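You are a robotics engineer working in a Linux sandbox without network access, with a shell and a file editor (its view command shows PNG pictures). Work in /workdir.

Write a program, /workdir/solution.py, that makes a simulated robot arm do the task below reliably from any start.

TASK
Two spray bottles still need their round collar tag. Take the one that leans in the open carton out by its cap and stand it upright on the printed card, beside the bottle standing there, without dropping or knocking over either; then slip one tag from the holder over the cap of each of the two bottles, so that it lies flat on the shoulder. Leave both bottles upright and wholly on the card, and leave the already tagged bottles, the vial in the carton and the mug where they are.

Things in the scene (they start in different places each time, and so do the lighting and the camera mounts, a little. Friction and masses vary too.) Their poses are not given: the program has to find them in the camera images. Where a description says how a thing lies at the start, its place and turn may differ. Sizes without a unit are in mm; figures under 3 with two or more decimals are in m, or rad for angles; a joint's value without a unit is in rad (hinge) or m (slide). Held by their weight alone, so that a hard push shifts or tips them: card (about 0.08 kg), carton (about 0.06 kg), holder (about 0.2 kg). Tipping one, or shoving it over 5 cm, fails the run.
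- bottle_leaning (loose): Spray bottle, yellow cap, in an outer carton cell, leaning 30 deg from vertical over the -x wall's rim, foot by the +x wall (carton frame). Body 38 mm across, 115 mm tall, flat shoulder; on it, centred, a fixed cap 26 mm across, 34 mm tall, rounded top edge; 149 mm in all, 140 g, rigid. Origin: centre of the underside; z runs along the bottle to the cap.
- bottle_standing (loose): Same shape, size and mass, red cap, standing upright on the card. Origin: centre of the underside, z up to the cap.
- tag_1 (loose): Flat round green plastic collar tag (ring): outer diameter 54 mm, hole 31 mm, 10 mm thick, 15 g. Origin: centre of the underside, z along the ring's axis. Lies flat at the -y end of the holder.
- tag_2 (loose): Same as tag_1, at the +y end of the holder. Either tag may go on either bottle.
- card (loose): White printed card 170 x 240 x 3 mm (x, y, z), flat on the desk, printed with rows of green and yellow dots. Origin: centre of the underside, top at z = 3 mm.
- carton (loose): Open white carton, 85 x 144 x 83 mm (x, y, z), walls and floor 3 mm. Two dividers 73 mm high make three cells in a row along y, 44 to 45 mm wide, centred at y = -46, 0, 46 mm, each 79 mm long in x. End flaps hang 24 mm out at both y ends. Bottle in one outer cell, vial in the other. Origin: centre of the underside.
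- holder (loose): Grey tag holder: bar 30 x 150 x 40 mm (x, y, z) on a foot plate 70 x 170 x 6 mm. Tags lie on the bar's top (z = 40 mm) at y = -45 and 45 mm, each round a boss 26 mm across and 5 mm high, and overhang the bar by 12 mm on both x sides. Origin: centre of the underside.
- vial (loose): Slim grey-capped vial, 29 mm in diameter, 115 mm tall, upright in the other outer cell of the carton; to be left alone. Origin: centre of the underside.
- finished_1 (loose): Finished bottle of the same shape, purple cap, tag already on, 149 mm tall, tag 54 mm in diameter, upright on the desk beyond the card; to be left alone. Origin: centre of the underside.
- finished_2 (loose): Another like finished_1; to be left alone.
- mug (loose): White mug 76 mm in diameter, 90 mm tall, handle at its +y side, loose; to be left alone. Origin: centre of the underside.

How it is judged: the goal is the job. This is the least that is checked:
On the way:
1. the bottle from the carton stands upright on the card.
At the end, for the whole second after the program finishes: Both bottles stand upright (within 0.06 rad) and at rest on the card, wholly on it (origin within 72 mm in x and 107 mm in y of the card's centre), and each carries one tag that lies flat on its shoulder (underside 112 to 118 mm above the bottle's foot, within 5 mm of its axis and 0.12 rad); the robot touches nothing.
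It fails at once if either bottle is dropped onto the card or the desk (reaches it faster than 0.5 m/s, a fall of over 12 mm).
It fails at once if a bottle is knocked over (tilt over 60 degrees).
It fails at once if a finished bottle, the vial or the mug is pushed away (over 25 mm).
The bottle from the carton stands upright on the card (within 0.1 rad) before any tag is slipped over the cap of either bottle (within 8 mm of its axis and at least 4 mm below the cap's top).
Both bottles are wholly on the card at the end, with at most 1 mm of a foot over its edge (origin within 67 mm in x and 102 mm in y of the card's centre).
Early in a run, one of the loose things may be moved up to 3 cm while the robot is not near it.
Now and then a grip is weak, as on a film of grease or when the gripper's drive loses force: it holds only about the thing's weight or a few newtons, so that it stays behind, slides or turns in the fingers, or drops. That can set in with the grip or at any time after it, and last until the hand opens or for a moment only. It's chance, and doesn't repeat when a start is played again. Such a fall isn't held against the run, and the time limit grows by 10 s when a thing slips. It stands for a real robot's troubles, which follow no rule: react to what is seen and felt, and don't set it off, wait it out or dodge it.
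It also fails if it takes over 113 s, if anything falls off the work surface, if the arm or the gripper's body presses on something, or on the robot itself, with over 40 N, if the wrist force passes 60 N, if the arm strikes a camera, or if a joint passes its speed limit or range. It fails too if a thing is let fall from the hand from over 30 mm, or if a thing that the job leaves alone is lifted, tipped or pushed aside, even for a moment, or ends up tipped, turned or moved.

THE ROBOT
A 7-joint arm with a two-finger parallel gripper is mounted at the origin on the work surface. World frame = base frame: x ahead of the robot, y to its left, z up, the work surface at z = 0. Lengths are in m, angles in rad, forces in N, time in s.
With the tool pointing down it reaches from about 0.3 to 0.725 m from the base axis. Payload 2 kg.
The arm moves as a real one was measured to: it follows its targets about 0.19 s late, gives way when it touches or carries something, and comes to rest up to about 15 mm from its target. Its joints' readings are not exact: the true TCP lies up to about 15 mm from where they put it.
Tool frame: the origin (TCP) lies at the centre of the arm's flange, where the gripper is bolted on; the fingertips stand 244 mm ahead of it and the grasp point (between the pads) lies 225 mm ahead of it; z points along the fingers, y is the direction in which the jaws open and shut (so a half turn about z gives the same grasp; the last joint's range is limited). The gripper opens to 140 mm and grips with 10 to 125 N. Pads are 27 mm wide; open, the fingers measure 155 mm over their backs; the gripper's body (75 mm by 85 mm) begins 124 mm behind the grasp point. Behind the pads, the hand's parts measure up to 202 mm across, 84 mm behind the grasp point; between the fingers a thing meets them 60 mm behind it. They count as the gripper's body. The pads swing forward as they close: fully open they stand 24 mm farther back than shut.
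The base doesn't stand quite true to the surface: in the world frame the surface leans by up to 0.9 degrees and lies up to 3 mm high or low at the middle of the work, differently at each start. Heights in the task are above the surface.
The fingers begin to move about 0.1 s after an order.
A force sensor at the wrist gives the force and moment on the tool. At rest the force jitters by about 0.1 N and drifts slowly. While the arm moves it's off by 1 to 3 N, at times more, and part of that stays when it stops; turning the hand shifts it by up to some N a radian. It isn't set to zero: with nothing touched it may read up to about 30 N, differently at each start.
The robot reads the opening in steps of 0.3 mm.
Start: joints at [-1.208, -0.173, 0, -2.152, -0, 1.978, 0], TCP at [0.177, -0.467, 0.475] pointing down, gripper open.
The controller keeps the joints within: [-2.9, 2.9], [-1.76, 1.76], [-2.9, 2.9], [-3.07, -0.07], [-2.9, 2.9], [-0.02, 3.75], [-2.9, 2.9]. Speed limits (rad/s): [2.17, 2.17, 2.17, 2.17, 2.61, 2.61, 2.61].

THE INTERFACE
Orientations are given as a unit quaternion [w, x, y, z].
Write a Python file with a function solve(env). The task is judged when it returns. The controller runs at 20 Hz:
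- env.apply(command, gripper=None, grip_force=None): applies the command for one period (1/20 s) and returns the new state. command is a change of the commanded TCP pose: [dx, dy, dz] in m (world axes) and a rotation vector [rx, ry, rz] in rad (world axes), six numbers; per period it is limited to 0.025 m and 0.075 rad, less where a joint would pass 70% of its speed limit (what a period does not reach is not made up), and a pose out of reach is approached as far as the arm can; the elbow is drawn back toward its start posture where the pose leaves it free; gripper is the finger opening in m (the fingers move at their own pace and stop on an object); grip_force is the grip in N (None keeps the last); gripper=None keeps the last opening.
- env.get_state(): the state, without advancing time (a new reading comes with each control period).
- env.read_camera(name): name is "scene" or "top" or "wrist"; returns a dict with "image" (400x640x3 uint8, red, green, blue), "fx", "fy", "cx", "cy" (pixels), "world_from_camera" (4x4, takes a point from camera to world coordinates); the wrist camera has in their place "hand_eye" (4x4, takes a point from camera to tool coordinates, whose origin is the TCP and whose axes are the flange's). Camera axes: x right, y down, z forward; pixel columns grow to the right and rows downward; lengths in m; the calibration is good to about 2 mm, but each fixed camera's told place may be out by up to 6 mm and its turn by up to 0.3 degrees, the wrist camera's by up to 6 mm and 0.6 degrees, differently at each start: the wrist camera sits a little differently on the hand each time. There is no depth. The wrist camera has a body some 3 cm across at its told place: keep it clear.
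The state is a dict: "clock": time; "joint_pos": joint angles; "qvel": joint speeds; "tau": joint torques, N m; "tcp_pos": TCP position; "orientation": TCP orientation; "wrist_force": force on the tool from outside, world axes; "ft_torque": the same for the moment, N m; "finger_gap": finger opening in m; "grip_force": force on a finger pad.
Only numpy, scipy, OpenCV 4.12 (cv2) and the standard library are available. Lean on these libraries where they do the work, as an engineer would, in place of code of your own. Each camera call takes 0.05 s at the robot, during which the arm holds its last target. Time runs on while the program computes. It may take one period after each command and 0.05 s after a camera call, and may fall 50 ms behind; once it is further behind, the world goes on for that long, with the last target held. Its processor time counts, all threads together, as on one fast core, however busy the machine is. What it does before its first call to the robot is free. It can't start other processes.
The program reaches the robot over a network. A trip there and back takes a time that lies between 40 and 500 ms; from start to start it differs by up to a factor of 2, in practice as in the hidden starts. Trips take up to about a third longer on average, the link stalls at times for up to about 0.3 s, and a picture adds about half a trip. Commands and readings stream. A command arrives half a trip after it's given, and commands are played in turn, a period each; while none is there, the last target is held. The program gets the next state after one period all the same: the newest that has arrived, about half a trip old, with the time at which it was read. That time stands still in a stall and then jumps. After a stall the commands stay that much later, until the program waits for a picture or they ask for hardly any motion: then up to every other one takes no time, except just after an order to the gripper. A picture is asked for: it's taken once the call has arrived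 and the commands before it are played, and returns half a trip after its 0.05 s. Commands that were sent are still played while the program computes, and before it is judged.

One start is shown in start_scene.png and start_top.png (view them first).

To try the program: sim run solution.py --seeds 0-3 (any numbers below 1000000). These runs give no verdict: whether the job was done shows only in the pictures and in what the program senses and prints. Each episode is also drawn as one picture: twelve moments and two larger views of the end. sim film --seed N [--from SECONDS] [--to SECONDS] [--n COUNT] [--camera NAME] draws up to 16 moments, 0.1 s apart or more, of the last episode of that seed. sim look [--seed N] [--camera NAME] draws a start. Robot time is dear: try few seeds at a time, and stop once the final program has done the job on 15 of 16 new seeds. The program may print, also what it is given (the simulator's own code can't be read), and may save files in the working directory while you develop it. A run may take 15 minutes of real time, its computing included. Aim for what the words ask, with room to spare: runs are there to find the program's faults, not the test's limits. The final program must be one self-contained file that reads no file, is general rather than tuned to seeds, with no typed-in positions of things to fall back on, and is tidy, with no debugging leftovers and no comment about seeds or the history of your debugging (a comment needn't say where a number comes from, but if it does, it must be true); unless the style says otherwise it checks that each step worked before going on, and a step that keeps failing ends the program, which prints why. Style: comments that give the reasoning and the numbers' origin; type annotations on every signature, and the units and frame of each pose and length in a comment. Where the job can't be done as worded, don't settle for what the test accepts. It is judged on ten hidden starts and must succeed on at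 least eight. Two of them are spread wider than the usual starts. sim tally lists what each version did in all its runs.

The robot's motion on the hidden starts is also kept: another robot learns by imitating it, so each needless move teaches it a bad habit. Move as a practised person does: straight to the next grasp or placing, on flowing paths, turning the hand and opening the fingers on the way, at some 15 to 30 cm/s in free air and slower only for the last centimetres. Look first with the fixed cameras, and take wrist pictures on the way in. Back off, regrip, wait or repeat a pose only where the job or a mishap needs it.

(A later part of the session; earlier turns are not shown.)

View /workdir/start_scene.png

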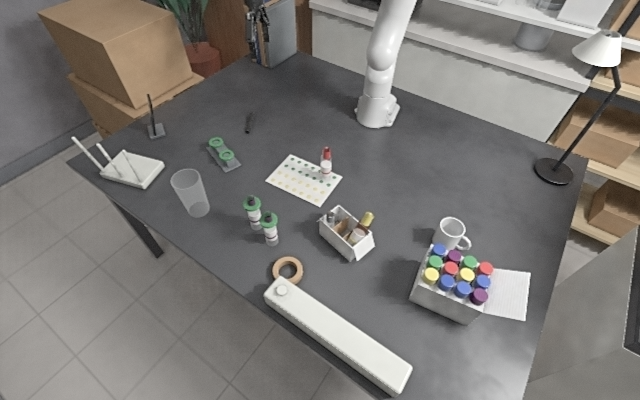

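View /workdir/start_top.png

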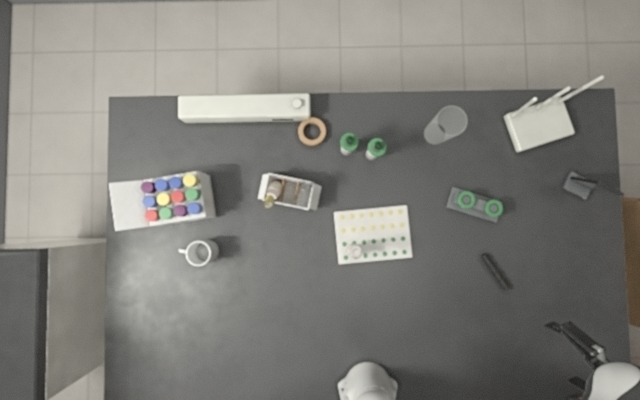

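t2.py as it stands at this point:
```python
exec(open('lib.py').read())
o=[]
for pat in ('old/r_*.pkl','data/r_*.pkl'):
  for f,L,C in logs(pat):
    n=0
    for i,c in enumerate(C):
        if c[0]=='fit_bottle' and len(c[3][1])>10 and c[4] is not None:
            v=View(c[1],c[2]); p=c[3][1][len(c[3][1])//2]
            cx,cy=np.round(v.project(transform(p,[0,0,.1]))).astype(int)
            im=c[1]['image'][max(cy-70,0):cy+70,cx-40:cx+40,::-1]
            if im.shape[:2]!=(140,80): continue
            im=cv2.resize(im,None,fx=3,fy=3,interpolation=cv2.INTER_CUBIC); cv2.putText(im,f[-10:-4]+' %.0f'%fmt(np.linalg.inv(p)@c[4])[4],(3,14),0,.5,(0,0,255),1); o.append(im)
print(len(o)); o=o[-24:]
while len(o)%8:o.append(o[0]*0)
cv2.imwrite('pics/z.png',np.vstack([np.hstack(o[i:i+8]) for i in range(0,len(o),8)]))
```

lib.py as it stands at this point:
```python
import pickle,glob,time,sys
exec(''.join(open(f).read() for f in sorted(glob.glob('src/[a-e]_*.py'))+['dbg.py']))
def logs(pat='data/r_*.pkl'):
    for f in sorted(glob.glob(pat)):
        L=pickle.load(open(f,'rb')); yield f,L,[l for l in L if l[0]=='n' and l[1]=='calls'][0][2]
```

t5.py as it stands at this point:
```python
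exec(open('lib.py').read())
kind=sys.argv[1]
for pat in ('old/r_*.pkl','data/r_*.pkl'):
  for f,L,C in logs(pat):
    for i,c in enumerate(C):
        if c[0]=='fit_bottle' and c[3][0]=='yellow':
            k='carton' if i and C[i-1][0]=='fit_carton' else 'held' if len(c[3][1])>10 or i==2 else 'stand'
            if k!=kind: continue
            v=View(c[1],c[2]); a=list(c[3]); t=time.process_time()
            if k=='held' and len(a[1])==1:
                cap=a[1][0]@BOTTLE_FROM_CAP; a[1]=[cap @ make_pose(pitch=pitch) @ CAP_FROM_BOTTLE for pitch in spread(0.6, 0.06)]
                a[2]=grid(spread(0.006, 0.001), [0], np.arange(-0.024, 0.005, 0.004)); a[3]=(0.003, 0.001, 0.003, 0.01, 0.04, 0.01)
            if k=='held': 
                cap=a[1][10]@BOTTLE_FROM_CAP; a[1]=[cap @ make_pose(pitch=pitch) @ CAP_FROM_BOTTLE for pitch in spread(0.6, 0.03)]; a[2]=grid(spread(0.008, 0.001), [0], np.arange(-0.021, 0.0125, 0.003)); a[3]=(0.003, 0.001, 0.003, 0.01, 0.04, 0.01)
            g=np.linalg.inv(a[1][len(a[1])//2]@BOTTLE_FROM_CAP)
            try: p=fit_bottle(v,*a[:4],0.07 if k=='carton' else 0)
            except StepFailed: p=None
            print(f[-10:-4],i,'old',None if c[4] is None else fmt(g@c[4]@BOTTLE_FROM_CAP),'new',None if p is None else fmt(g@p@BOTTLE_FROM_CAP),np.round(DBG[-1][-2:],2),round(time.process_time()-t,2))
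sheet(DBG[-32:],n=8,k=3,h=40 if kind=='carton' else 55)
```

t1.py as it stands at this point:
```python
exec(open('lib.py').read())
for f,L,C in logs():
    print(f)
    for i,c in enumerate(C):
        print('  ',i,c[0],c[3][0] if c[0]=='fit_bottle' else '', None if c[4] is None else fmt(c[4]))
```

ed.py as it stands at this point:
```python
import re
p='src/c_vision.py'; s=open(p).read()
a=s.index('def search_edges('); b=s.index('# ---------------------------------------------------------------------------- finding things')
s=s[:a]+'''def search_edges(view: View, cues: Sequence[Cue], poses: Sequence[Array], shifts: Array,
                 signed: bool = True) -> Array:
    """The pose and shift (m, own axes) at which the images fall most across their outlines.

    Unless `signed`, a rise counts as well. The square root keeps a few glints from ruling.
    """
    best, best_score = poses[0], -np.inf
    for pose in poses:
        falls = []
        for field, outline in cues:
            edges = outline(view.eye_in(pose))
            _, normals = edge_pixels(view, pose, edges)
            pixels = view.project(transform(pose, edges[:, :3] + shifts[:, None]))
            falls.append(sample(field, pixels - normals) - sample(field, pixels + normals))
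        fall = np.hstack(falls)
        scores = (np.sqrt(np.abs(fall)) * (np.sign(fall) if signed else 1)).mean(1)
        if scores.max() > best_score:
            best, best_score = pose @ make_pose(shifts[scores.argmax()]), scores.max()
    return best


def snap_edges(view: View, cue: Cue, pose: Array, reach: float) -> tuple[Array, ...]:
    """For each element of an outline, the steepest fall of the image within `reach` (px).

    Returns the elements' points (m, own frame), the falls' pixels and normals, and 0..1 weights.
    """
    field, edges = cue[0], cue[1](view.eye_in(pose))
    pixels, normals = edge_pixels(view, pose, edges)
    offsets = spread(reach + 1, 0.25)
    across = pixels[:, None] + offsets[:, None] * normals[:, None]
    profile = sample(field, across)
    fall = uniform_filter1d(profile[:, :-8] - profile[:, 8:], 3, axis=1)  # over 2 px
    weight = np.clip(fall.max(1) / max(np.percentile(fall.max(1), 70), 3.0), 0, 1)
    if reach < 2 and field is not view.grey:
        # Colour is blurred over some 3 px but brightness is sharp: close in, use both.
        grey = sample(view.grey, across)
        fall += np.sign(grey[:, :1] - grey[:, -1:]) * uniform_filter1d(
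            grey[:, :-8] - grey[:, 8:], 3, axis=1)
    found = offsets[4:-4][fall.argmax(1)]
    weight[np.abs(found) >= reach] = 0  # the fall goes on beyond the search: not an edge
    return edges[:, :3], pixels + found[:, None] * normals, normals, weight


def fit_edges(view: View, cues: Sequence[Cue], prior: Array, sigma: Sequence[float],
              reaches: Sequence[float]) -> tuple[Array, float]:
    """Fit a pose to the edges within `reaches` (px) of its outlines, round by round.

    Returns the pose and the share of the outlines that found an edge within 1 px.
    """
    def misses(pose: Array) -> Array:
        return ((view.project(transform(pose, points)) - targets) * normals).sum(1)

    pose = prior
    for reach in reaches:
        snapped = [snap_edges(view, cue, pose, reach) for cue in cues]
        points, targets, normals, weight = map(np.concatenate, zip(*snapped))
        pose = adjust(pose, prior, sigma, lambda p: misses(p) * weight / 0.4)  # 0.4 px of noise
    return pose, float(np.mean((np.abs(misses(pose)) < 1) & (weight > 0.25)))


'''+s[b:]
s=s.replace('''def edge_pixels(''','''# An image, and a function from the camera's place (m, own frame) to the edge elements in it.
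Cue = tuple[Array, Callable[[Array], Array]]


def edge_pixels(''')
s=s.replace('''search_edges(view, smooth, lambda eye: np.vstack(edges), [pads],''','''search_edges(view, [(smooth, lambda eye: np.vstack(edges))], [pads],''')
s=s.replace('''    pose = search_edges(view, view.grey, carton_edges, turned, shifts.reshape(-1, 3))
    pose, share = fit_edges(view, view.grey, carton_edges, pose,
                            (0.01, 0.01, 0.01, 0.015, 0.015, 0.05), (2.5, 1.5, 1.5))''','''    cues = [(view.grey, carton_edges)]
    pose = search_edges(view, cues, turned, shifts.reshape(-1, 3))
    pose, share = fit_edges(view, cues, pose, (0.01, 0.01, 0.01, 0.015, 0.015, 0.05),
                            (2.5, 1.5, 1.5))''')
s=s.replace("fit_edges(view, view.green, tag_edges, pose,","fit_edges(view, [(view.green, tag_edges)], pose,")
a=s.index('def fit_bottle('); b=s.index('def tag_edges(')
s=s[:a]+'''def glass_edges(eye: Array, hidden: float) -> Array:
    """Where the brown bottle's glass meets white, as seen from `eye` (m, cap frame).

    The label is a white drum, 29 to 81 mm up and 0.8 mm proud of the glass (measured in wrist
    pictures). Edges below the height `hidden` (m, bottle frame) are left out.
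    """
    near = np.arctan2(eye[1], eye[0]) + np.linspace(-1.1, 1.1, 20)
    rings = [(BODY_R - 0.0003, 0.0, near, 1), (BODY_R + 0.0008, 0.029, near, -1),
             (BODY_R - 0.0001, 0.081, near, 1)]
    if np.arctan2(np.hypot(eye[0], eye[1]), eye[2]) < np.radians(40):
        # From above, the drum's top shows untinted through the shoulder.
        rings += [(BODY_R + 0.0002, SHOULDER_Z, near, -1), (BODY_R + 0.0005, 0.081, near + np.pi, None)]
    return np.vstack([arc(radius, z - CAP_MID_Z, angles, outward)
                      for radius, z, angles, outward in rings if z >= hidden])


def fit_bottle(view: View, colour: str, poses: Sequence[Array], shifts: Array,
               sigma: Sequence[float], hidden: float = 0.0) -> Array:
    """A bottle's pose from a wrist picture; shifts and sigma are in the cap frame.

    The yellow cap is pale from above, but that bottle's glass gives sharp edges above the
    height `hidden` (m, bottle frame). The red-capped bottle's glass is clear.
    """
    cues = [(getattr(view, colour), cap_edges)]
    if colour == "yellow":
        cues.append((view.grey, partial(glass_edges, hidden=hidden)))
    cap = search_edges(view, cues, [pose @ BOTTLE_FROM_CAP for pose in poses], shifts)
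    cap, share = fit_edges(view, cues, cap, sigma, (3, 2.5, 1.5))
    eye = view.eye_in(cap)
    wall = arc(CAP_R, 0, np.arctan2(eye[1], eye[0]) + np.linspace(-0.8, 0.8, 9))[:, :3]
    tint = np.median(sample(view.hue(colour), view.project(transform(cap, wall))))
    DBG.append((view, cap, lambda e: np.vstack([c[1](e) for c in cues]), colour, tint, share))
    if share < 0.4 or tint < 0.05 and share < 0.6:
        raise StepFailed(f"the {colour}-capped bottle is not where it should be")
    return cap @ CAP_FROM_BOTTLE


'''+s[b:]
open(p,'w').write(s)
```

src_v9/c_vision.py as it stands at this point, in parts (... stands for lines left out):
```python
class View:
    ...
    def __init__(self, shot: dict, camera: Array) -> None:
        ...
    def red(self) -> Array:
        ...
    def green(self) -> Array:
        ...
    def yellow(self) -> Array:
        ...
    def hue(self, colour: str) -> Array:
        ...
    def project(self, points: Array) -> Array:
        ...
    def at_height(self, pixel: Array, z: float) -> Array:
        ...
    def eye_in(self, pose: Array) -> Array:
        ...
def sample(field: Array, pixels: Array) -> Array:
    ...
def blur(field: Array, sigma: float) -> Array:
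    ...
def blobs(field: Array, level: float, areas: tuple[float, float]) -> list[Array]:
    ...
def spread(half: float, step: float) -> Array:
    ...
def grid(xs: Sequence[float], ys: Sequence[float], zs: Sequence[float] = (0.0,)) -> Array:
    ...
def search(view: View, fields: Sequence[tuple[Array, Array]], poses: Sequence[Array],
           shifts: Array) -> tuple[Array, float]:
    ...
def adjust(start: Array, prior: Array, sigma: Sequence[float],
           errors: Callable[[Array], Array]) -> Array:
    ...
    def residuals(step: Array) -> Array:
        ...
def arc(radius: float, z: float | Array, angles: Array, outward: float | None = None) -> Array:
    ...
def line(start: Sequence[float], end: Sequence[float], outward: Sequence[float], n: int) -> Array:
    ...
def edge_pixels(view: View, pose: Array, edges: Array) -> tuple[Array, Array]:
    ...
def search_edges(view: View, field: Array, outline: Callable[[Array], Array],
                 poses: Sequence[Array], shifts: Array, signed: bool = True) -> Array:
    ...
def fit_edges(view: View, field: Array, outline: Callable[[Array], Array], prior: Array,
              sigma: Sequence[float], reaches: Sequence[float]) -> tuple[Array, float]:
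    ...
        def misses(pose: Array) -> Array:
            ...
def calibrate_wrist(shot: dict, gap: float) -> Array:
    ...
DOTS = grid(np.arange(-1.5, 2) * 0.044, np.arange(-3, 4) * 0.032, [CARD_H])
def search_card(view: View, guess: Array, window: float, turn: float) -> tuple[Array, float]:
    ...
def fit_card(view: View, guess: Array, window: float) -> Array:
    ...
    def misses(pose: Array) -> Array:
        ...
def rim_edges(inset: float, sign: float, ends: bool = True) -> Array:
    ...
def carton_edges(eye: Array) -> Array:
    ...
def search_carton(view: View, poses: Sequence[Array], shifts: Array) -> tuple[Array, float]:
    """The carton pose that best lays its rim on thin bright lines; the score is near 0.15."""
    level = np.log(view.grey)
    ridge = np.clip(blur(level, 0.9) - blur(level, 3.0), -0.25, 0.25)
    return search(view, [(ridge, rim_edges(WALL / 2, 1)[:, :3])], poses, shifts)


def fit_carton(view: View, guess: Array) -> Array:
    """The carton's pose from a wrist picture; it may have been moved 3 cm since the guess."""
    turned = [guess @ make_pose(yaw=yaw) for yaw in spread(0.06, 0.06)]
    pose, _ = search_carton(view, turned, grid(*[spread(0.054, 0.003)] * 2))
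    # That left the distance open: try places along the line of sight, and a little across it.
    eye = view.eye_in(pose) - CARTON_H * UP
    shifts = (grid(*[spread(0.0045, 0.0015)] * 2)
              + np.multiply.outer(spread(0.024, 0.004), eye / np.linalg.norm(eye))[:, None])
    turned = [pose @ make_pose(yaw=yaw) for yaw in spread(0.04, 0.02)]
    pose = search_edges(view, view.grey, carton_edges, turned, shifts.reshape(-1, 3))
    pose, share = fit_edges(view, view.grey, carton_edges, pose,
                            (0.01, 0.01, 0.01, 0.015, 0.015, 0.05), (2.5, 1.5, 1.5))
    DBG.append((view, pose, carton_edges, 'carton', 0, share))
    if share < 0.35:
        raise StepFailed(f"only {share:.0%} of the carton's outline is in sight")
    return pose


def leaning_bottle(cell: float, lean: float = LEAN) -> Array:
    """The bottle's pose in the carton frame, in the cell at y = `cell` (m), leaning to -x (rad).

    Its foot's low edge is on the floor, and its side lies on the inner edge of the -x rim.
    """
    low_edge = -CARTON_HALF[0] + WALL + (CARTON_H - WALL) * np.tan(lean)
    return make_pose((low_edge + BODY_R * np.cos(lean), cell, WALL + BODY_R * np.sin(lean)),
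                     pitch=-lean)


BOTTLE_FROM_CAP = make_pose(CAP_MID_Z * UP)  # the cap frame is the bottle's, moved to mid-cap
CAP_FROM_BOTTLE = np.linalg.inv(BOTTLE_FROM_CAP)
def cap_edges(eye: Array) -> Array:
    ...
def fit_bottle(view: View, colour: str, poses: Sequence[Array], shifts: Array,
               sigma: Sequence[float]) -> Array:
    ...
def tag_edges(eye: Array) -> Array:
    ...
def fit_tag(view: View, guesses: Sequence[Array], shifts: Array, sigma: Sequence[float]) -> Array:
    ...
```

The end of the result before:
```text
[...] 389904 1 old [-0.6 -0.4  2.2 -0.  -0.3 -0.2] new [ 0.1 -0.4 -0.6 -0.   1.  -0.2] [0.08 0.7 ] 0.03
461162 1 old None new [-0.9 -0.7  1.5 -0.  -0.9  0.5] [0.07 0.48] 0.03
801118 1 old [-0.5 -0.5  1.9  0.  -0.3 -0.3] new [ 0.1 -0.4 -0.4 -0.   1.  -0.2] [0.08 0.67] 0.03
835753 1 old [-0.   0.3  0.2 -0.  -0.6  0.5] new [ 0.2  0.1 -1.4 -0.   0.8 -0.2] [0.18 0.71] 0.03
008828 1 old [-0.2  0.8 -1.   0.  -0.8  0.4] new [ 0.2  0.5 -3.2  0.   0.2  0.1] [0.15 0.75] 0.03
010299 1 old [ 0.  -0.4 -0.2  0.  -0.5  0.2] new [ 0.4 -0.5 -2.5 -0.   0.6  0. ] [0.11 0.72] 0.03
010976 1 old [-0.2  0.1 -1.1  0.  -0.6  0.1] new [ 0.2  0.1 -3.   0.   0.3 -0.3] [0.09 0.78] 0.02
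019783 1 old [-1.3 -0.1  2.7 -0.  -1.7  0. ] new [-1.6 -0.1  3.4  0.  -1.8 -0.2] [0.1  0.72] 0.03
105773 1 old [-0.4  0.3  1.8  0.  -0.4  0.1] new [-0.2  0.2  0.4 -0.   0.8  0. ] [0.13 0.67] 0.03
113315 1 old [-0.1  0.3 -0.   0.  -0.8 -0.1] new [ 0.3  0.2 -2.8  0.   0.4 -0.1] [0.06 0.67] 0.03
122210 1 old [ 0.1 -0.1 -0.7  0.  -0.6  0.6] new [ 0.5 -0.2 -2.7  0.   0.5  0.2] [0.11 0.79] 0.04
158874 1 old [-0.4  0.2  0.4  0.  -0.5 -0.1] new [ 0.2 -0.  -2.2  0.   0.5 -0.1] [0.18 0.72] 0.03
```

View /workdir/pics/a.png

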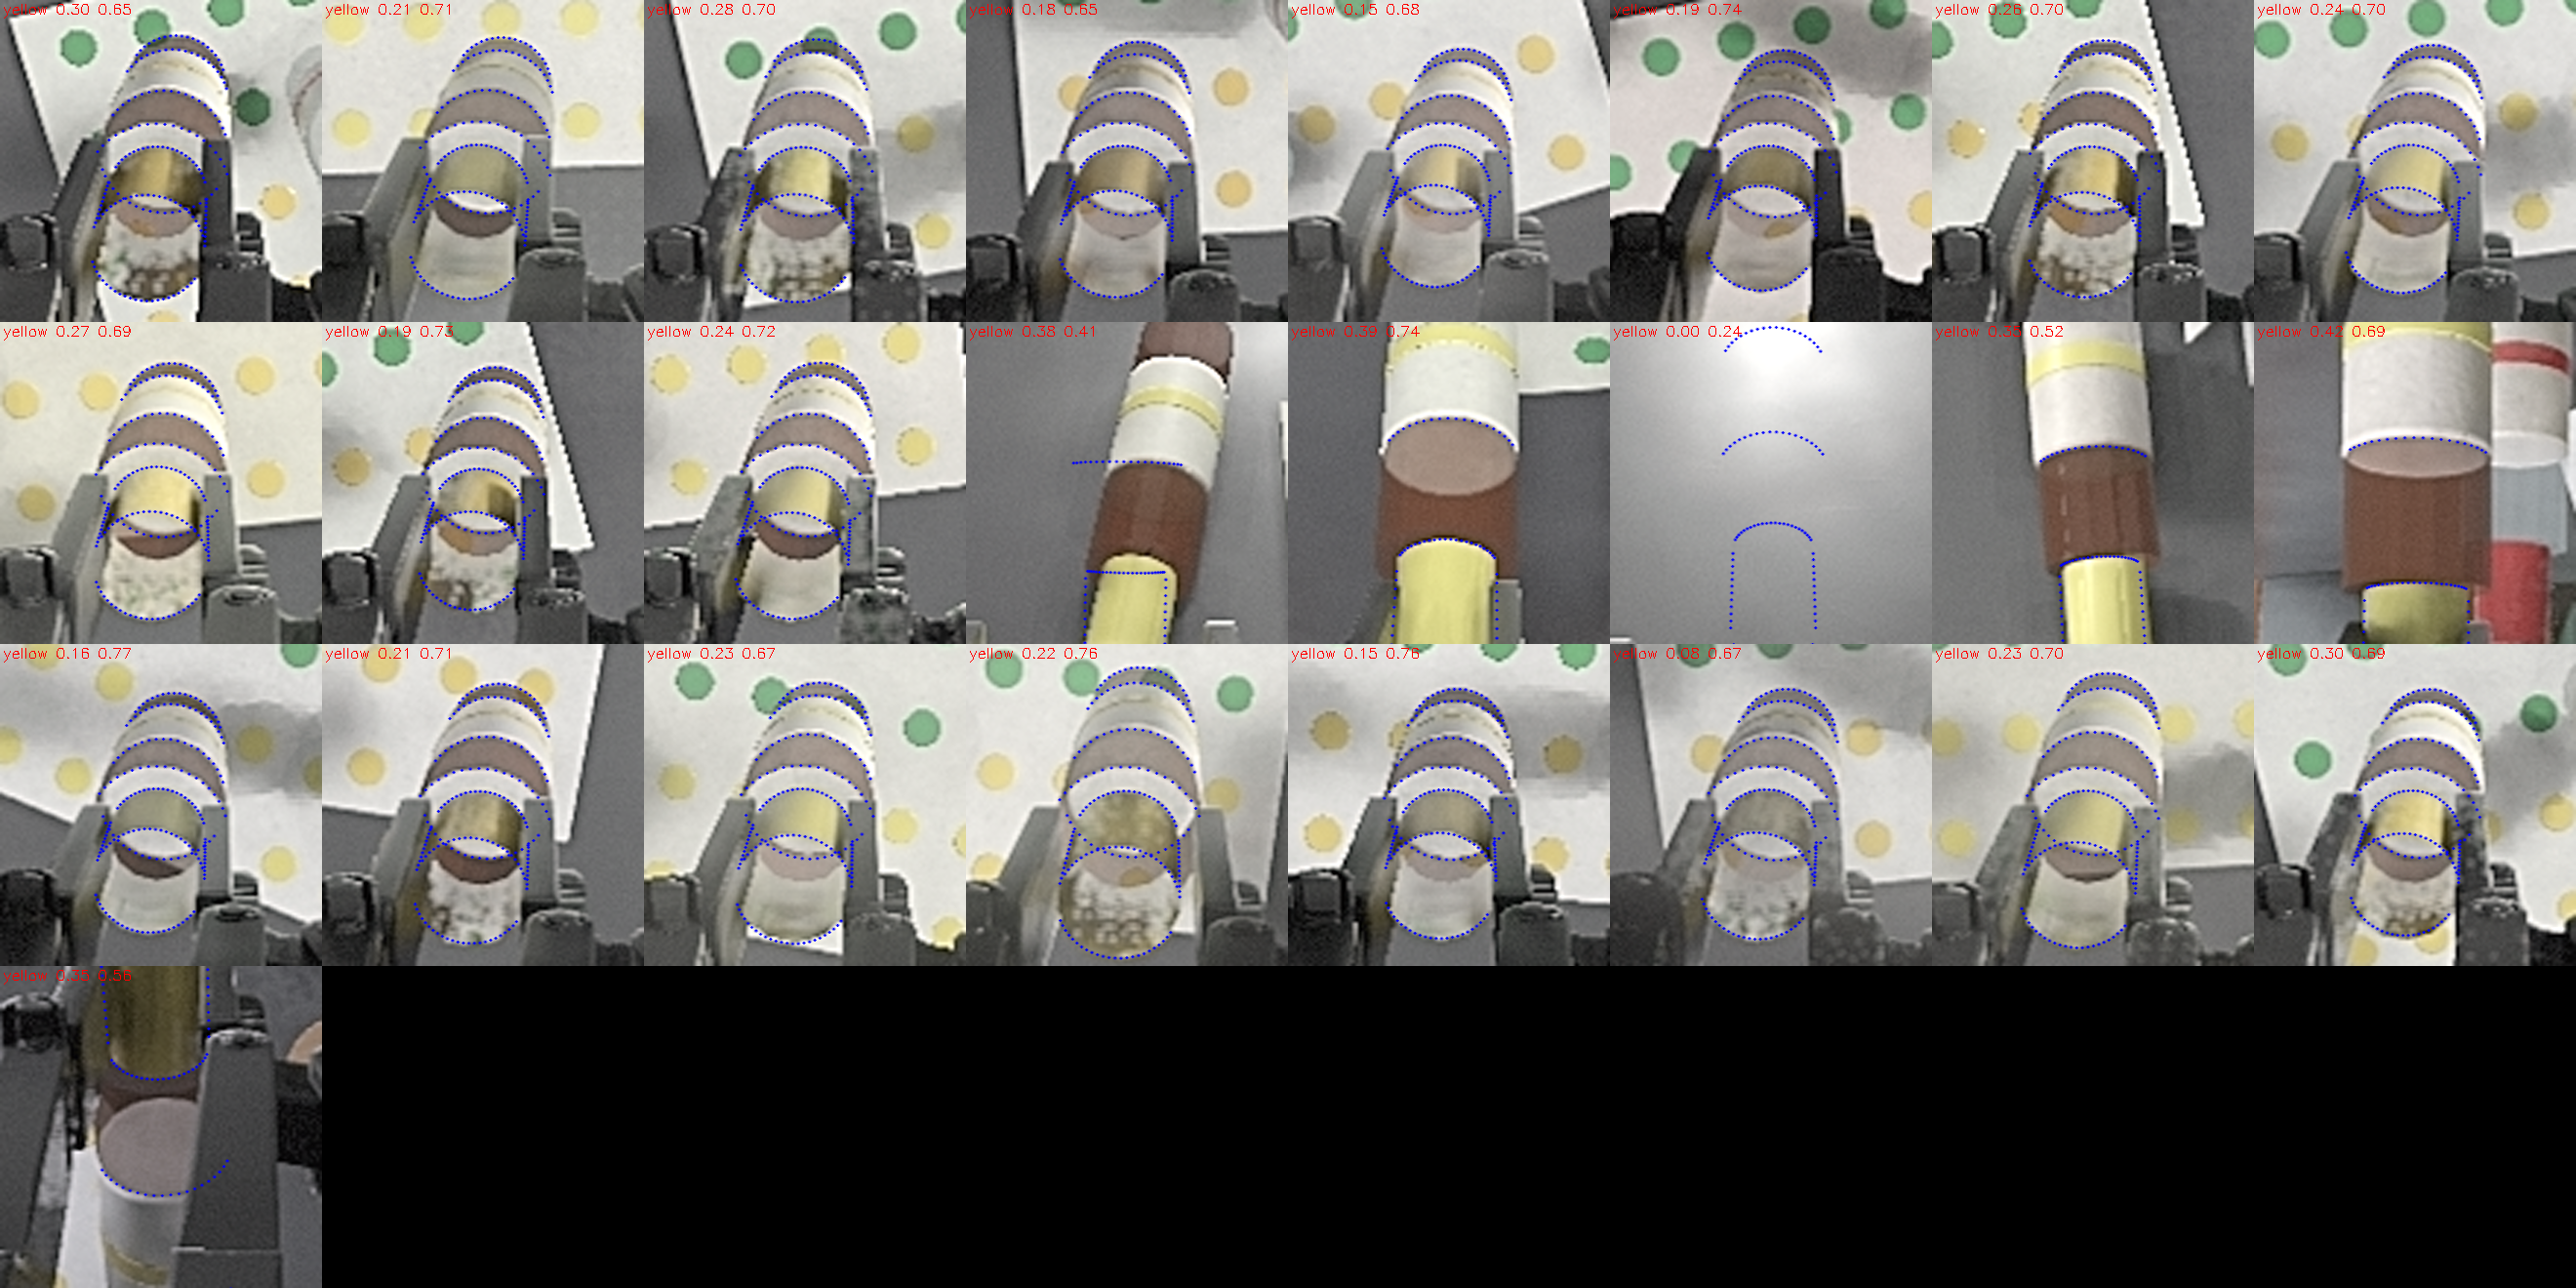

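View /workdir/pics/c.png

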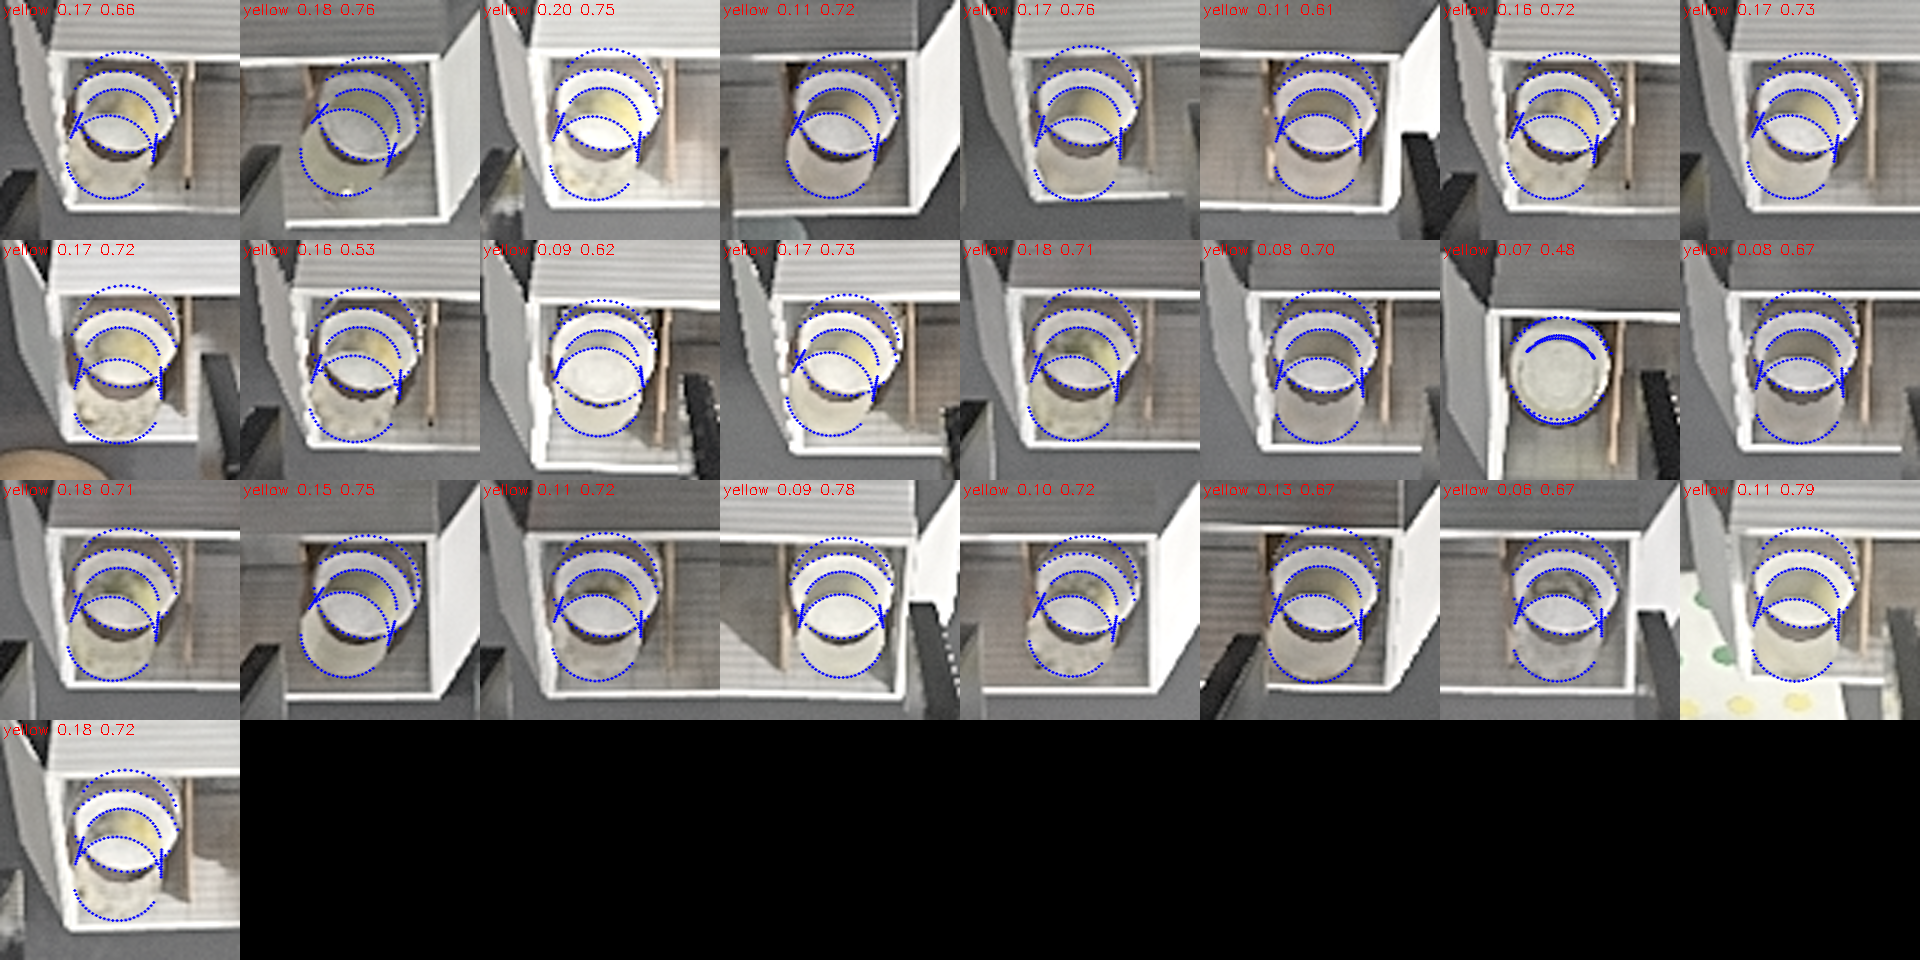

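```bash
cd /workdir; cat > t6.py <<'E'
exec(open('lib.py').read())
for pat in ('old/r_*.pkl','data/r_*.pkl'):
  for f,L,C in logs(pat):
    if C and C[0][0]=='fit_carton':
        c=C[0]; v=View(c[1],c[2]); p=fit_carton(v,*c[3]); 
        b=C[1]; a=list(b[3]); a[3]=(0.004,0.004,0.02,0.01,0.01,0.01)
        d=DBG[-1]
        try: q=fit_bottle(v,*a[:4],0.07)
        except StepFailed: q=a[1][0]
        DBG.pop()
        hz=[fmt(np.linalg.inv(x[3][1][len(x[3][1])//2])@x[4])[2] for x in C[2:3] if x[0]=='fit_bottle' and x[4] is not None]
        print(f[-10:-4],fmt(p),round(d[-1],2),'bottle free',fmt(np.linalg.inv(a[1][0]@BOTTLE_FROM_CAP)@q@BOTTLE_FROM_CAP),'old z',None if b[4] is None else fmt(np.linalg.inv(a[1][0]@BOTTLE_FROM_CAP)@b[4]@BOTTLE_FROM_CAP)[2],'held dz',hz)
sheet(DBG[-8:],n=4,k=3,h=85)
E
python t6.py
```

View /workdir/pics/z.png

```text
880401 [ 456.  -356.8  -10.6  -21.2   -0.1    0.3] 0.87 bottle free [ 1.9 -0.  -8.6  0.   0.7 -0.2] old z 0.1 held dz [np.float64(-1.2)]
883853 [ 443.5 -264.1    0.1    4.2    0.8   -0.6] 0.85 bottle free [ 0.9 -0.5 -8.1  0.   0.2  0.3] old z -1.8 held dz [np.float64(-0.0)]
887572 [ 538.3 -348.9   -5.   -17.9   -0.1   -0.9] 0.9 bottle free [ 0.4  1.  -3.4 -0.   0.6 -0.4] old z 0.2 held dz [np.float64(0.6)]
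411668 [ 642.6 -235.8    0.4   -1.8   -1.5   -0.4] 0.78 bottle free [ 1.2  0.4 -8.2  0.  -0.2 -0.1] old z -0.3 held dz [np.float64(-3.8)]
412828 [ 549.5 -208.1    7.2  -24.    -0.6   -0.8] 0.87 bottle free [ 1.  -0.3 -6.4 -0.   0.  -0.1] old z 0.4 held dz [np.float64(-8.0)]
422885 [553.3 209.4   2.5 -14.7  -0.4   1.4] 0.74 bottle free [ 1.2 -0.1 -7.2 -0.   0.1  0.2] old z -0.3 held dz [np.float64(-3.4)]
423073 [ 456.4 -356.6   -6.1  -21.4   -0.4    0.1] 0.87 bottle free [ 1.5 -0.1 -7.3  0.   0.6  0.2] old z -0.2 held dz [np.float64(-2.8)]
501176 [ 521.4 -310.1   -0.9  -11.9   -0.9   -0.2] 0.88 bottle free [ 1.6 -0.2 -9.7 -0.  -0.1  0.4] old z -0.4 held dz [np.float64(-6.2)]
502429 [669.9 258.2   5.1  -7.2  -0.2   0.2] 0.71 bottle free [  2.3  -2.  -11.5   0.    0.1   1.5] old z -1.9 held dz [np.float64(-4.5)]
974717 [ 456.7 -356.7   -4.8  -21.4   -0.4    0.2] 0.88 bottle free [  3.   -2.7 -17.4  -0.   -0.8   1.2] old z -0.7 held dz [np.float64(-16.0)]
135209 [526.6 242.6   4.5  -7.3  -0.9   0.4] 0.83 bottle free [  1.3  -1.2 -14.8  -0.   -0.5   1. ] old z -1.7 held dz []
381946 [ 511.1 -268.1   -1.8   12.3    0.8   -0.9] 0.9 bottle free [ 0.8 -0.2 -3.7 -0.   0.7 -0. ] old z 0.4 held dz []
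389904 [639.7 324.   -0.3   8.1  -0.   -0.1] 0.79 bottle free [ 0.4 -0.5 -2.  -0.   0.8 -0. ] old z 2.2 held dz []
461162 [458.6 372.9   0.2  -1.8  -1.5  -0.1] 0.83 bottle free [-1.7 -0.9  8.9 -0.  -1.5  0.6] old z None held dz [np.float64(6.7)]
801118 [639.8 324.   -0.4   8.1  -0.   -0.1] 0.81 bottle free [ 0.4 -0.5 -2.3 -0.   0.7 -0. ] old z 1.9 held dz []
835753 [ 511.1 -268.2   -1.6   12.4    0.8   -0.8] 0.91 bottle free [ 0.7 -0.  -3.2 -0.   0.7 -0. ] old z 0.2 held dz [np.float64(3.6)]
008828 [ 682.9 -192.8   -1.5   20.5   -0.3    0. ] 0.76 bottle free [ 1.2 -0.1 -7.9  0.   0.3 -0.1] old z -1.0 held dz [np.float64(-4.4)]
010299 [ 512.  -195.    -3.1   13.4   -0.8   -1.8] 0.84 bottle free [ 1.6 -0.8 -7.8  0.   0.5  0.4] old z -0.2 held dz [np.float64(-3.7)]
010976 [535.4 266.9   3.8   4.1  -0.6   0.4] 0.85 bottle free [ 0.9  0.1 -6.1  0.   0.4 -0.2] old z -1.1 held dz [np.float64(0.9)]
019783 [641.6 189.5 -11.1   9.6   0.3   0.7] 0.49 bottle free [-3.9  0.7 11.1  0.  -1.6 -0.2] old z 2.7 held dz [np.float64(12.0)]
105773 [ 464.4 -377.     3.7    8.1    0.7   -1.1] 0.69 bottle free [-0.5  0.3  1.5  0.   0.9  0. ] old z 1.8 held dz [np.float64(-5.7)]
113315 [582.2 290.2   5.7  -8.3  -1.3   1. ] 0.83 bottle free [ 1.9 -0.1 -9.3  0.   0.2  0.1] old z -0.0 held dz [np.float64(-2.3)]
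122210 [536.3 261.8   3.1 -11.8  -0.2   0.8] 0.84 bottle free [ 1.5 -0.3 -5.8  0.   0.4  0.2] old z -0.7 held dz [np.float64(-2.8)]
158874 [ 504.6 -362.     0.2   -5.4    0.8   -1.7] 0.87 bottle free [ 1.4 -0.4 -7.5 -0.   0.3  0.1] old z 0.4 held dz [np.float64(3.1)]
```

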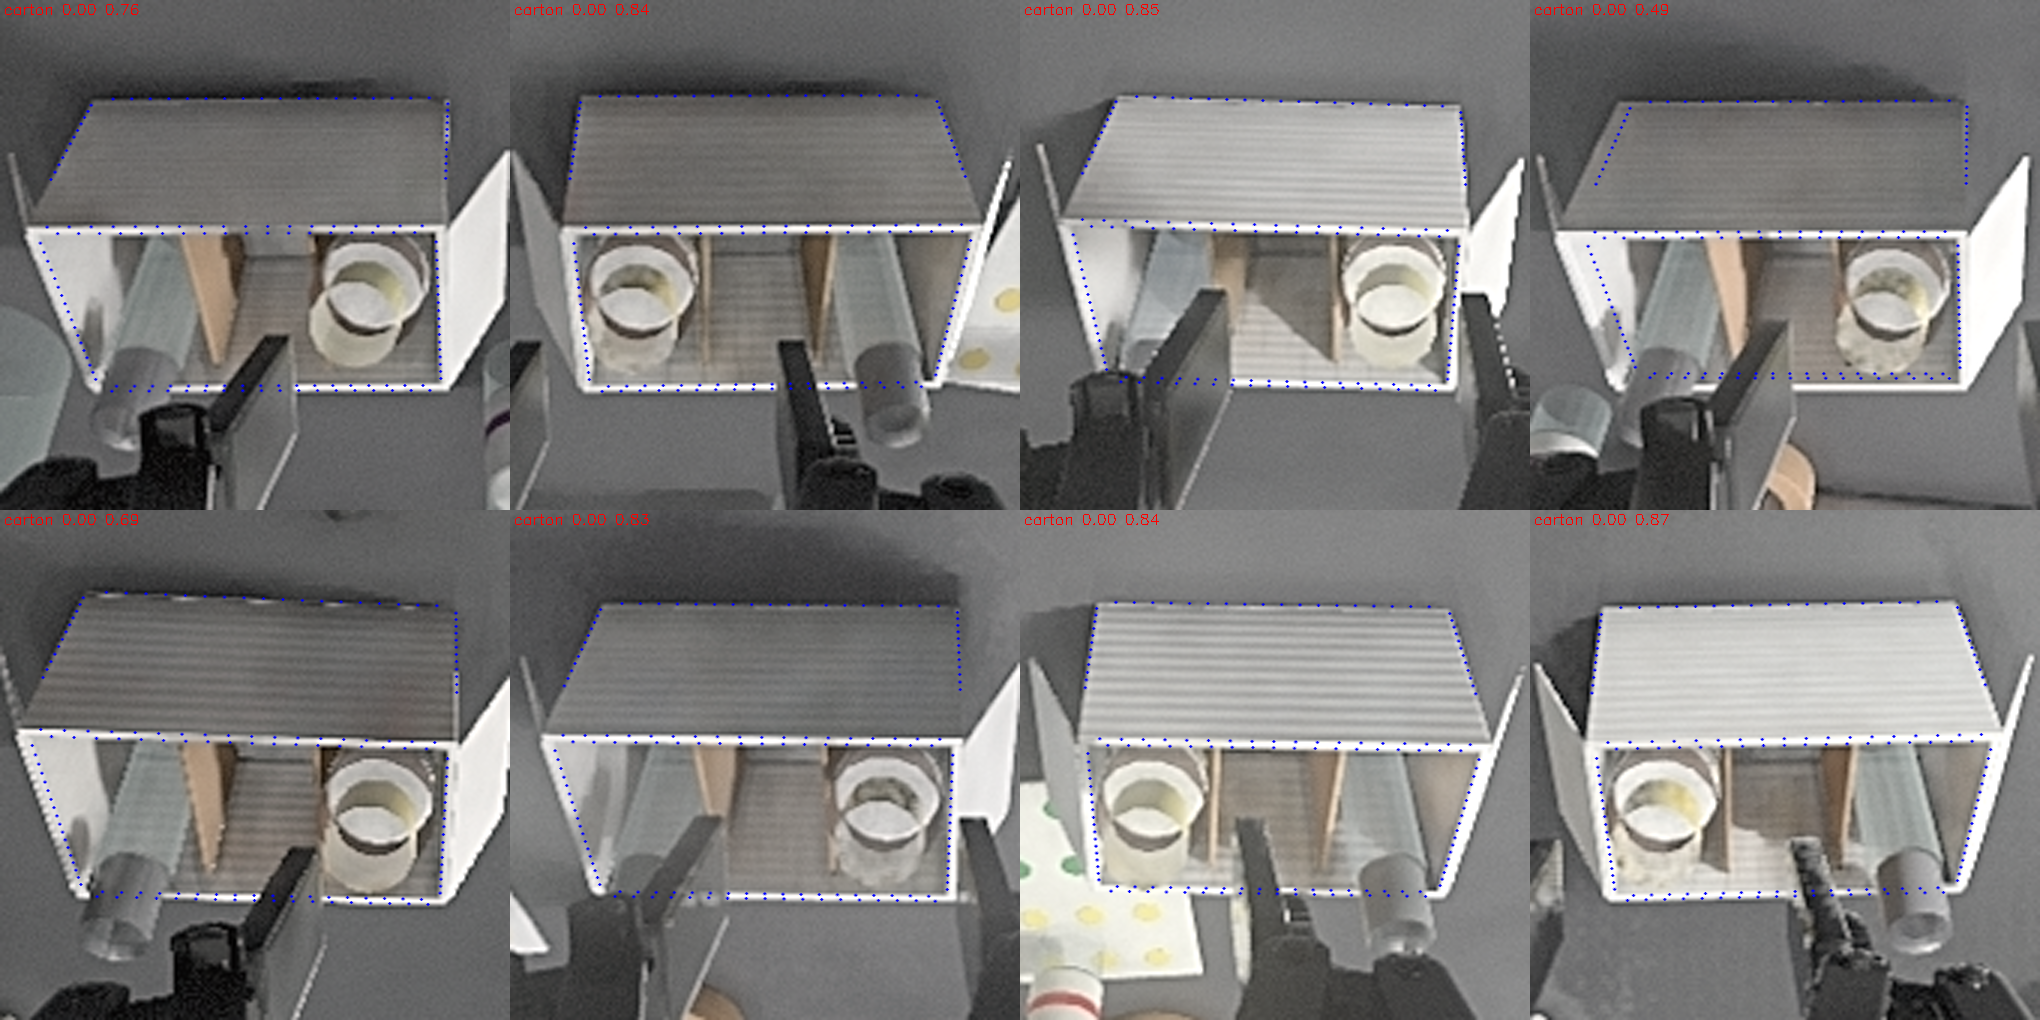

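```bash
cd /workdir; cat > ed.py <<'E'
p='src/c_vision.py'; s=open(p).read()
a=s.index('def fit_carton('); b=s.index('def leaning_bottle(')
s=s[:a]+'''def fit_carton(view: View, guess: Array) -> Array:
    """The carton's pose from a wrist picture; it may have been moved 3 cm since the guess."""
    turned = [guess @ make_pose(yaw=yaw) for yaw in spread(0.06, 0.06)]
    rough, _ = search_carton(view, turned, grid(*[spread(0.054, 0.003)] * 2))
    # That left the distance open: try places along the line of sight, and a little across it.
    eye = view.eye_in(rough) - CARTON_H * UP
    along = np.multiply.outer(spread(0.028, 0.004), eye / np.linalg.norm(eye))
    shifts = (grid(*[spread(0.009, 0.0015)] * 2) + along[:, None]).reshape(-1, 3)
    cues, sigma = [(view.grey, carton_edges)], (0.01, 0.01, 0.01, 0.015, 0.015, 0.05)
    rough, _ = search_carton(view, [rough @ make_pose(yaw=yaw) for yaw in spread(0.03, 0.03)], shifts)
    shifts = (grid(*[spread(0.003, 0.0015)] * 2) + along[5:-5, None]).reshape(-1, 3)
    rough = search_edges(view, cues, [rough @ make_pose(yaw=yaw) for yaw in spread(0.03, 0.015)], shifts)
    pose, share = fit_edges(view, cues, rough, sigma, (2.5, 1.5, 1.5))
    DBG.append((view, pose, carton_edges, 'carton', 0, share))
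    if share < 0.35:
        raise StepFailed(f"only {share:.0%} of the carton's outline is in sight")
    return pose


'''+s[b:]
open(p,'w').write(s)
E
python ed.py; cat > t6.py <<'E'
exec(open('lib.py').read())
rng=np.random.default_rng(0); T=[];bad=0;N=0
for pat in ('old/r_*.pkl','data/r_*.pkl'):
  for f,L,C in logs(pat):
    if C and C[0][0]=='fit_carton':
        c=C[0]; v=View(c[1],c[2]); t=time.process_time(); p=fit_carton(v,*c[3]); T.append(time.process_time()-t); sh=DBG[-1][-1]
        r=[]
        for k in range(8):
            g=make_pose(p[:3,3]+rng.uniform(-1,1,3)*[.03,.03,.015],stance_of(p)[3]+rng.uniform(-.07,.07))
            try: q=fit_carton(v,g); r.append((round(np.linalg.norm(transform(q,[0,0,.083])-transform(p,[0,0,.083]))*1e3),round(DBG[-1][-1],2)))
            except StepFailed: r.append((99,0))
        bad+=sum(x[0]>3 for x in r); N+=8
        print(f[-10:-4],fmt(p),round(sh,2),[x for x in r if x[0]>2])
print(np.mean(T),bad,N)
E
python t6.py
```

```text
880401 [ 456.  -356.8  -10.6  -21.3   -0.1    0.3] 0.87 []
883853 [ 443.5 -264.1    0.1    4.2    0.8   -0.6] 0.85 []
887572 [ 538.3 -348.9   -5.   -17.9   -0.1   -0.9] 0.9 []
411668 [ 642.6 -235.8    0.3   -1.8   -1.5   -0.5] 0.79 []
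412828 [ 549.5 -208.1    7.2  -24.    -0.7   -0.9] 0.87 []
422885 [553.3 209.3   2.5 -14.7  -0.4   1.4] 0.74 []
423073 [ 456.4 -356.6   -6.1  -21.4   -0.4    0.1] 0.87 []
501176 [ 521.4 -310.1   -0.9  -11.9   -0.9   -0.3] 0.89 []
502429 [669.9 258.2   5.1  -7.2  -0.2   0.2] 0.72 []
974717 [ 456.7 -356.7   -4.9  -21.4   -0.4    0.1] 0.88 []
135209 [526.6 242.6   4.5  -7.3  -0.8   0.4] 0.81 []
381946 [ 511.  -268.    -1.8   12.4    0.9   -0.9] 0.91 []
389904 [639.8 324.   -0.4   8.1  -0.   -0.1] 0.79 []
461162 [458.6 372.9   0.2  -1.8  -1.5  -0.1] 0.83 [(99, 0)]
801118 [639.8 324.   -0.3   8.1  -0.   -0.1] 0.81 []
835753 [ 511.1 -268.3   -1.7   12.4    0.8   -0.8] 0.91 []
008828 [ 683.  -192.8   -1.5   20.6   -0.4    0. ] 0.74 []
010299 [ 512.  -195.1   -3.    13.4   -0.8   -1.9] 0.84 []
010976 [535.4 266.9   3.8   4.1  -0.6   0.4] 0.85 [(51, 0.41)]
019783 [632.8 187.8   3.4   9.4  -1.6   0.5] 0.71 [(65, 0.51)]
105773 [ 464.5 -377.     3.7    8.1    0.7   -1.1] 0.68 []
113315 [582.2 290.1   5.6  -8.3  -1.3   1. ] 0.83 []
122210 [536.2 261.9   3.2 -11.8  -0.2   0.8] 0.84 []
158874 [ 504.6 -362.     0.3   -5.4    0.8   -1.7] 0.88 []
0.14264966175000002 3 192
```

```bash
cd /workdir; cat > ed.py <<'E'
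p='src/c_vision.py'; s=open(p).read()
a=s.index('def fit_carton('); b=s.index('def leaning_bottle(')
s=s[:a]+'''def fit_carton(view: View, guess: Array) -> Array:
    """The carton's pose from a wrist picture; it may have been moved 3 cm since the guess."""
    def turned(pose: Array, half: float, step: float) -> list[Array]:
        return [pose @ make_pose(yaw=yaw) for yaw in spread(half, step)]

    def near(pose: Array, across: float, along: float) -> Array:
        """Shifts (m, carton frame) along the line of sight, and a little across it."""
        eye = view.eye_in(pose) - CARTON_H * UP
        depths = np.outer(spread(along, 0.004), eye / np.linalg.norm(eye))
        return (grid(*[spread(across, 0.0015)] * 2) + depths[:, None]).reshape(-1, 3)

    cues = [(view.grey, carton_edges)]
    for height in (0, 0.012, -0.012):  # m: joint errors shift the desk, and so the carton's size
        pose, _ = search_carton(view, turned(guess, 0.06, 0.06),
                                grid(*[spread(0.054, 0.003)] * 2, [height]))
        pose, _ = search_carton(view, turned(pose, 0.03, 0.03), near(pose, 0.009, 0.028))
        pose = search_edges(view, cues, turned(pose, 0.03, 0.015), near(pose, 0.003, 0.008))
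        pose, share = fit_edges(view, cues, pose, (0.01, 0.01, 0.01, 0.015, 0.015, 0.05),
                                (2.5, 1.5, 1.5))
        DBG.append((view, pose, carton_edges, 'carton', 0, share))
        if share > 0.57:  # true fits find two thirds of the outline or more, false ones half
            return pose
    raise StepFailed("the carton is not where it should be")


'''+s[b:]
a=s.index('def glass_edges('); b=s.index('def fit_bottle(')
s=s[:a]+'''def glass_edges(eye: Array, in_carton: bool) -> Array:
    """Where the brown bottle's glass meets white, as seen from `eye` (m, cap frame).

    The label is a white drum, 29 to 81 mm up and a little proud of the glass; its size and the
    edges' radii were measured in wrist pictures. The carton hides the label's near side.
    """
    near = np.arctan2(eye[1], eye[0]) + np.linspace(-1.1, 1.1, 20)
    rings = [] if in_carton else [(RR[0], 0.0, near, 1), (RR[1], 0.029, near, -1),
                                  (RR[2], 0.081, near, 1)]
    if in_carton or np.arctan2(np.hypot(eye[0], eye[1]), eye[2]) < np.radians(40):
        # From above, the drum's top shows untinted through the shoulder.
        rings += [(RR[3], SHOULDER_Z, near, -1), (RR[4], 0.081, near + np.pi, None)]
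    return np.vstack([arc(radius, z - CAP_MID_Z, angles, outward)
                      for radius, z, angles, outward in rings])
RR=[.0187,.0198,.0189,.0192,.0195]

'''+s[b:]
s=s.replace("hidden: float = 0.0","in_carton: bool = False").replace("hidden=hidden","in_carton=in_carton").replace('''    The yellow cap is pale from above, but that bottle's glass gives sharp edges above the
    height `hidden` (m, bottle frame). The red-capped bottle's glass is clear.''','''    The yellow cap is pale from above, but that bottle's brown glass gives sharp edges. The
    red-capped bottle's glass is clear.''')
open(p,'w').write(s)
E
python ed.py; python t6.py | tail -14; cat > t7.py <<'E'
exec(open('lib.py').read())
V=[]
for pat in ('old/r_*.pkl','data/r_*.pkl'):
  for f,L,C in logs(pat):
    for i,c in enumerate(C):
        if c[0]=='fit_bottle' and i>2 and C[i-1][0]=='fit_card' and c[4] is not None and len(c[3][1])==1: V.append((c[3][0],View(c[1],c[2]),c[3]))
for it in range(4):
    R=[];Z=[];CR=[]
    for col,v,a in V:
        if col!='yellow': continue
        p=fit_bottle(v,*a[:3],(.005,.005,.00003,.001,.001,.01))@BOTTLE_FROM_CAP
        e=v.eye_in(p)
        if np.hypot(*e[:2])>.5*e[2]: continue
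        pts,tg,n,w=snap_edges(v,(v.grey,partial(glass_edges,in_carton=False)),p,1.5)
        d=((tg-v.project(transform(p,pts)))*n).sum(1)*np.linalg.norm(e-pts,axis=1)/v.focal[0]
        R.append(np.median(d.reshape(5,20),1)*[-1,1,-1,1,1])
        pts,tg,n,w=snap_edges(v,(v.yellow,cap_edges),p,1.5)
        d=((tg-v.project(transform(p,pts)))*n).sum(1)*np.linalg.norm(e-pts,axis=1)/v.focal[0]
        CR.append(np.r_[np.median(d[:72].reshape(3,24),1),np.median(d[72:])])
        q=fit_bottle(v,*a[:3],(.005,.005,.02,.002,.002,.01))@BOTTLE_FROM_CAP; Z.append(fmt(np.linalg.inv(p)@q)[2])
    R=np.array(R); print(np.array(RR)*1e3,'res',R.mean(0)*1e3,R.std(0)*1e3,'cap',np.mean(CR,0)*1e3,'free z',np.mean(Z),np.std(Z)); RR[:]=RR+R.mean(0)
Z=[]
for col,v,a in V:
    if col=='red': p=fit_bottle(v,*a[:3],(.005,.005,.00003,.001,.001,.01)); q=fit_bottle(v,*a[:3],(.005,.005,.02,.002,.002,.01)); Z.append(fmt(np.linalg.inv(p)@q)[2])
print('red',np.mean(Z),np.std(Z))
E
python t7.py
```

```text
381946 [ 511.  -268.    -1.8   12.4    0.8   -0.9] 0.91 []
389904 [639.7 324.   -0.3   8.1  -0.   -0.1] 0.79 []
461162 [458.6 372.9   0.3  -1.8  -1.6  -0.1] 0.83 []
801118 [639.8 324.   -0.3   8.1  -0.   -0.1] 0.81 []
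835753 [ 511.1 -268.3   -1.7   12.3    0.8   -0.8] 0.9 []
008828 [ 683.  -192.8   -1.5   20.6   -0.4    0. ] 0.74 []
010299 [ 512.  -195.1   -3.    13.4   -0.8   -1.9] 0.84 []
010976 [535.4 266.9   3.8   4.1  -0.6   0.4] 0.85 []
019783 [632.7 187.9   3.5   9.5  -1.6   0.6] 0.71 []
105773 [ 464.4 -377.     3.7    8.1    0.7   -1.1] 0.69 []
113315 [582.2 290.1   5.7  -8.3  -1.3   1. ] 0.83 []
122210 [536.3 261.9   3.1 -11.7  -0.2   0.8] 0.84 []
158874 [ 504.6 -361.9    0.3   -5.3    0.8   -1.6] 0.85 []
0.152158668666666 0 192
[18.7 19.8 18.9 19.2 19.5] res [ 0.03 -0.25  0.01 -0.09 -1.32] [0.17 0.18 0.14 0.1  0.22] cap [-0.15 -0.01 -0.32  0.3 ] free z -5.574999999999999 2.3989320540607233
[18.73 19.55 18.91 19.11 18.18] res [ 0.02 -0.02 -0.01 -0.    0.  ] [0.16 0.17 0.19 0.08 0.18] cap [-0.12 -0.02 -0.31  0.28] free z -1.2049999999999998 0.7031891637390327
[18.75 19.53 18.9  19.1  18.18] res [-0.01 -0.02 -0.   -0.    0.  ] [0.18 0.17 0.19 0.08 0.17] cap [-0.11 -0.02 -0.31  0.28] free z -1.165 0.7164321321660553
[18.74 19.52 18.9  19.1  18.18] res [-0.01 -0.02 -0.   -0.    0.02] [0.18 0.17 0.19 0.08 0.17] cap [-0.11 -0.02 -0.3   0.28] free z -1.1900000000000002 0.7258787777583804
red -3.0952380952380953 1.255265553569174
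```

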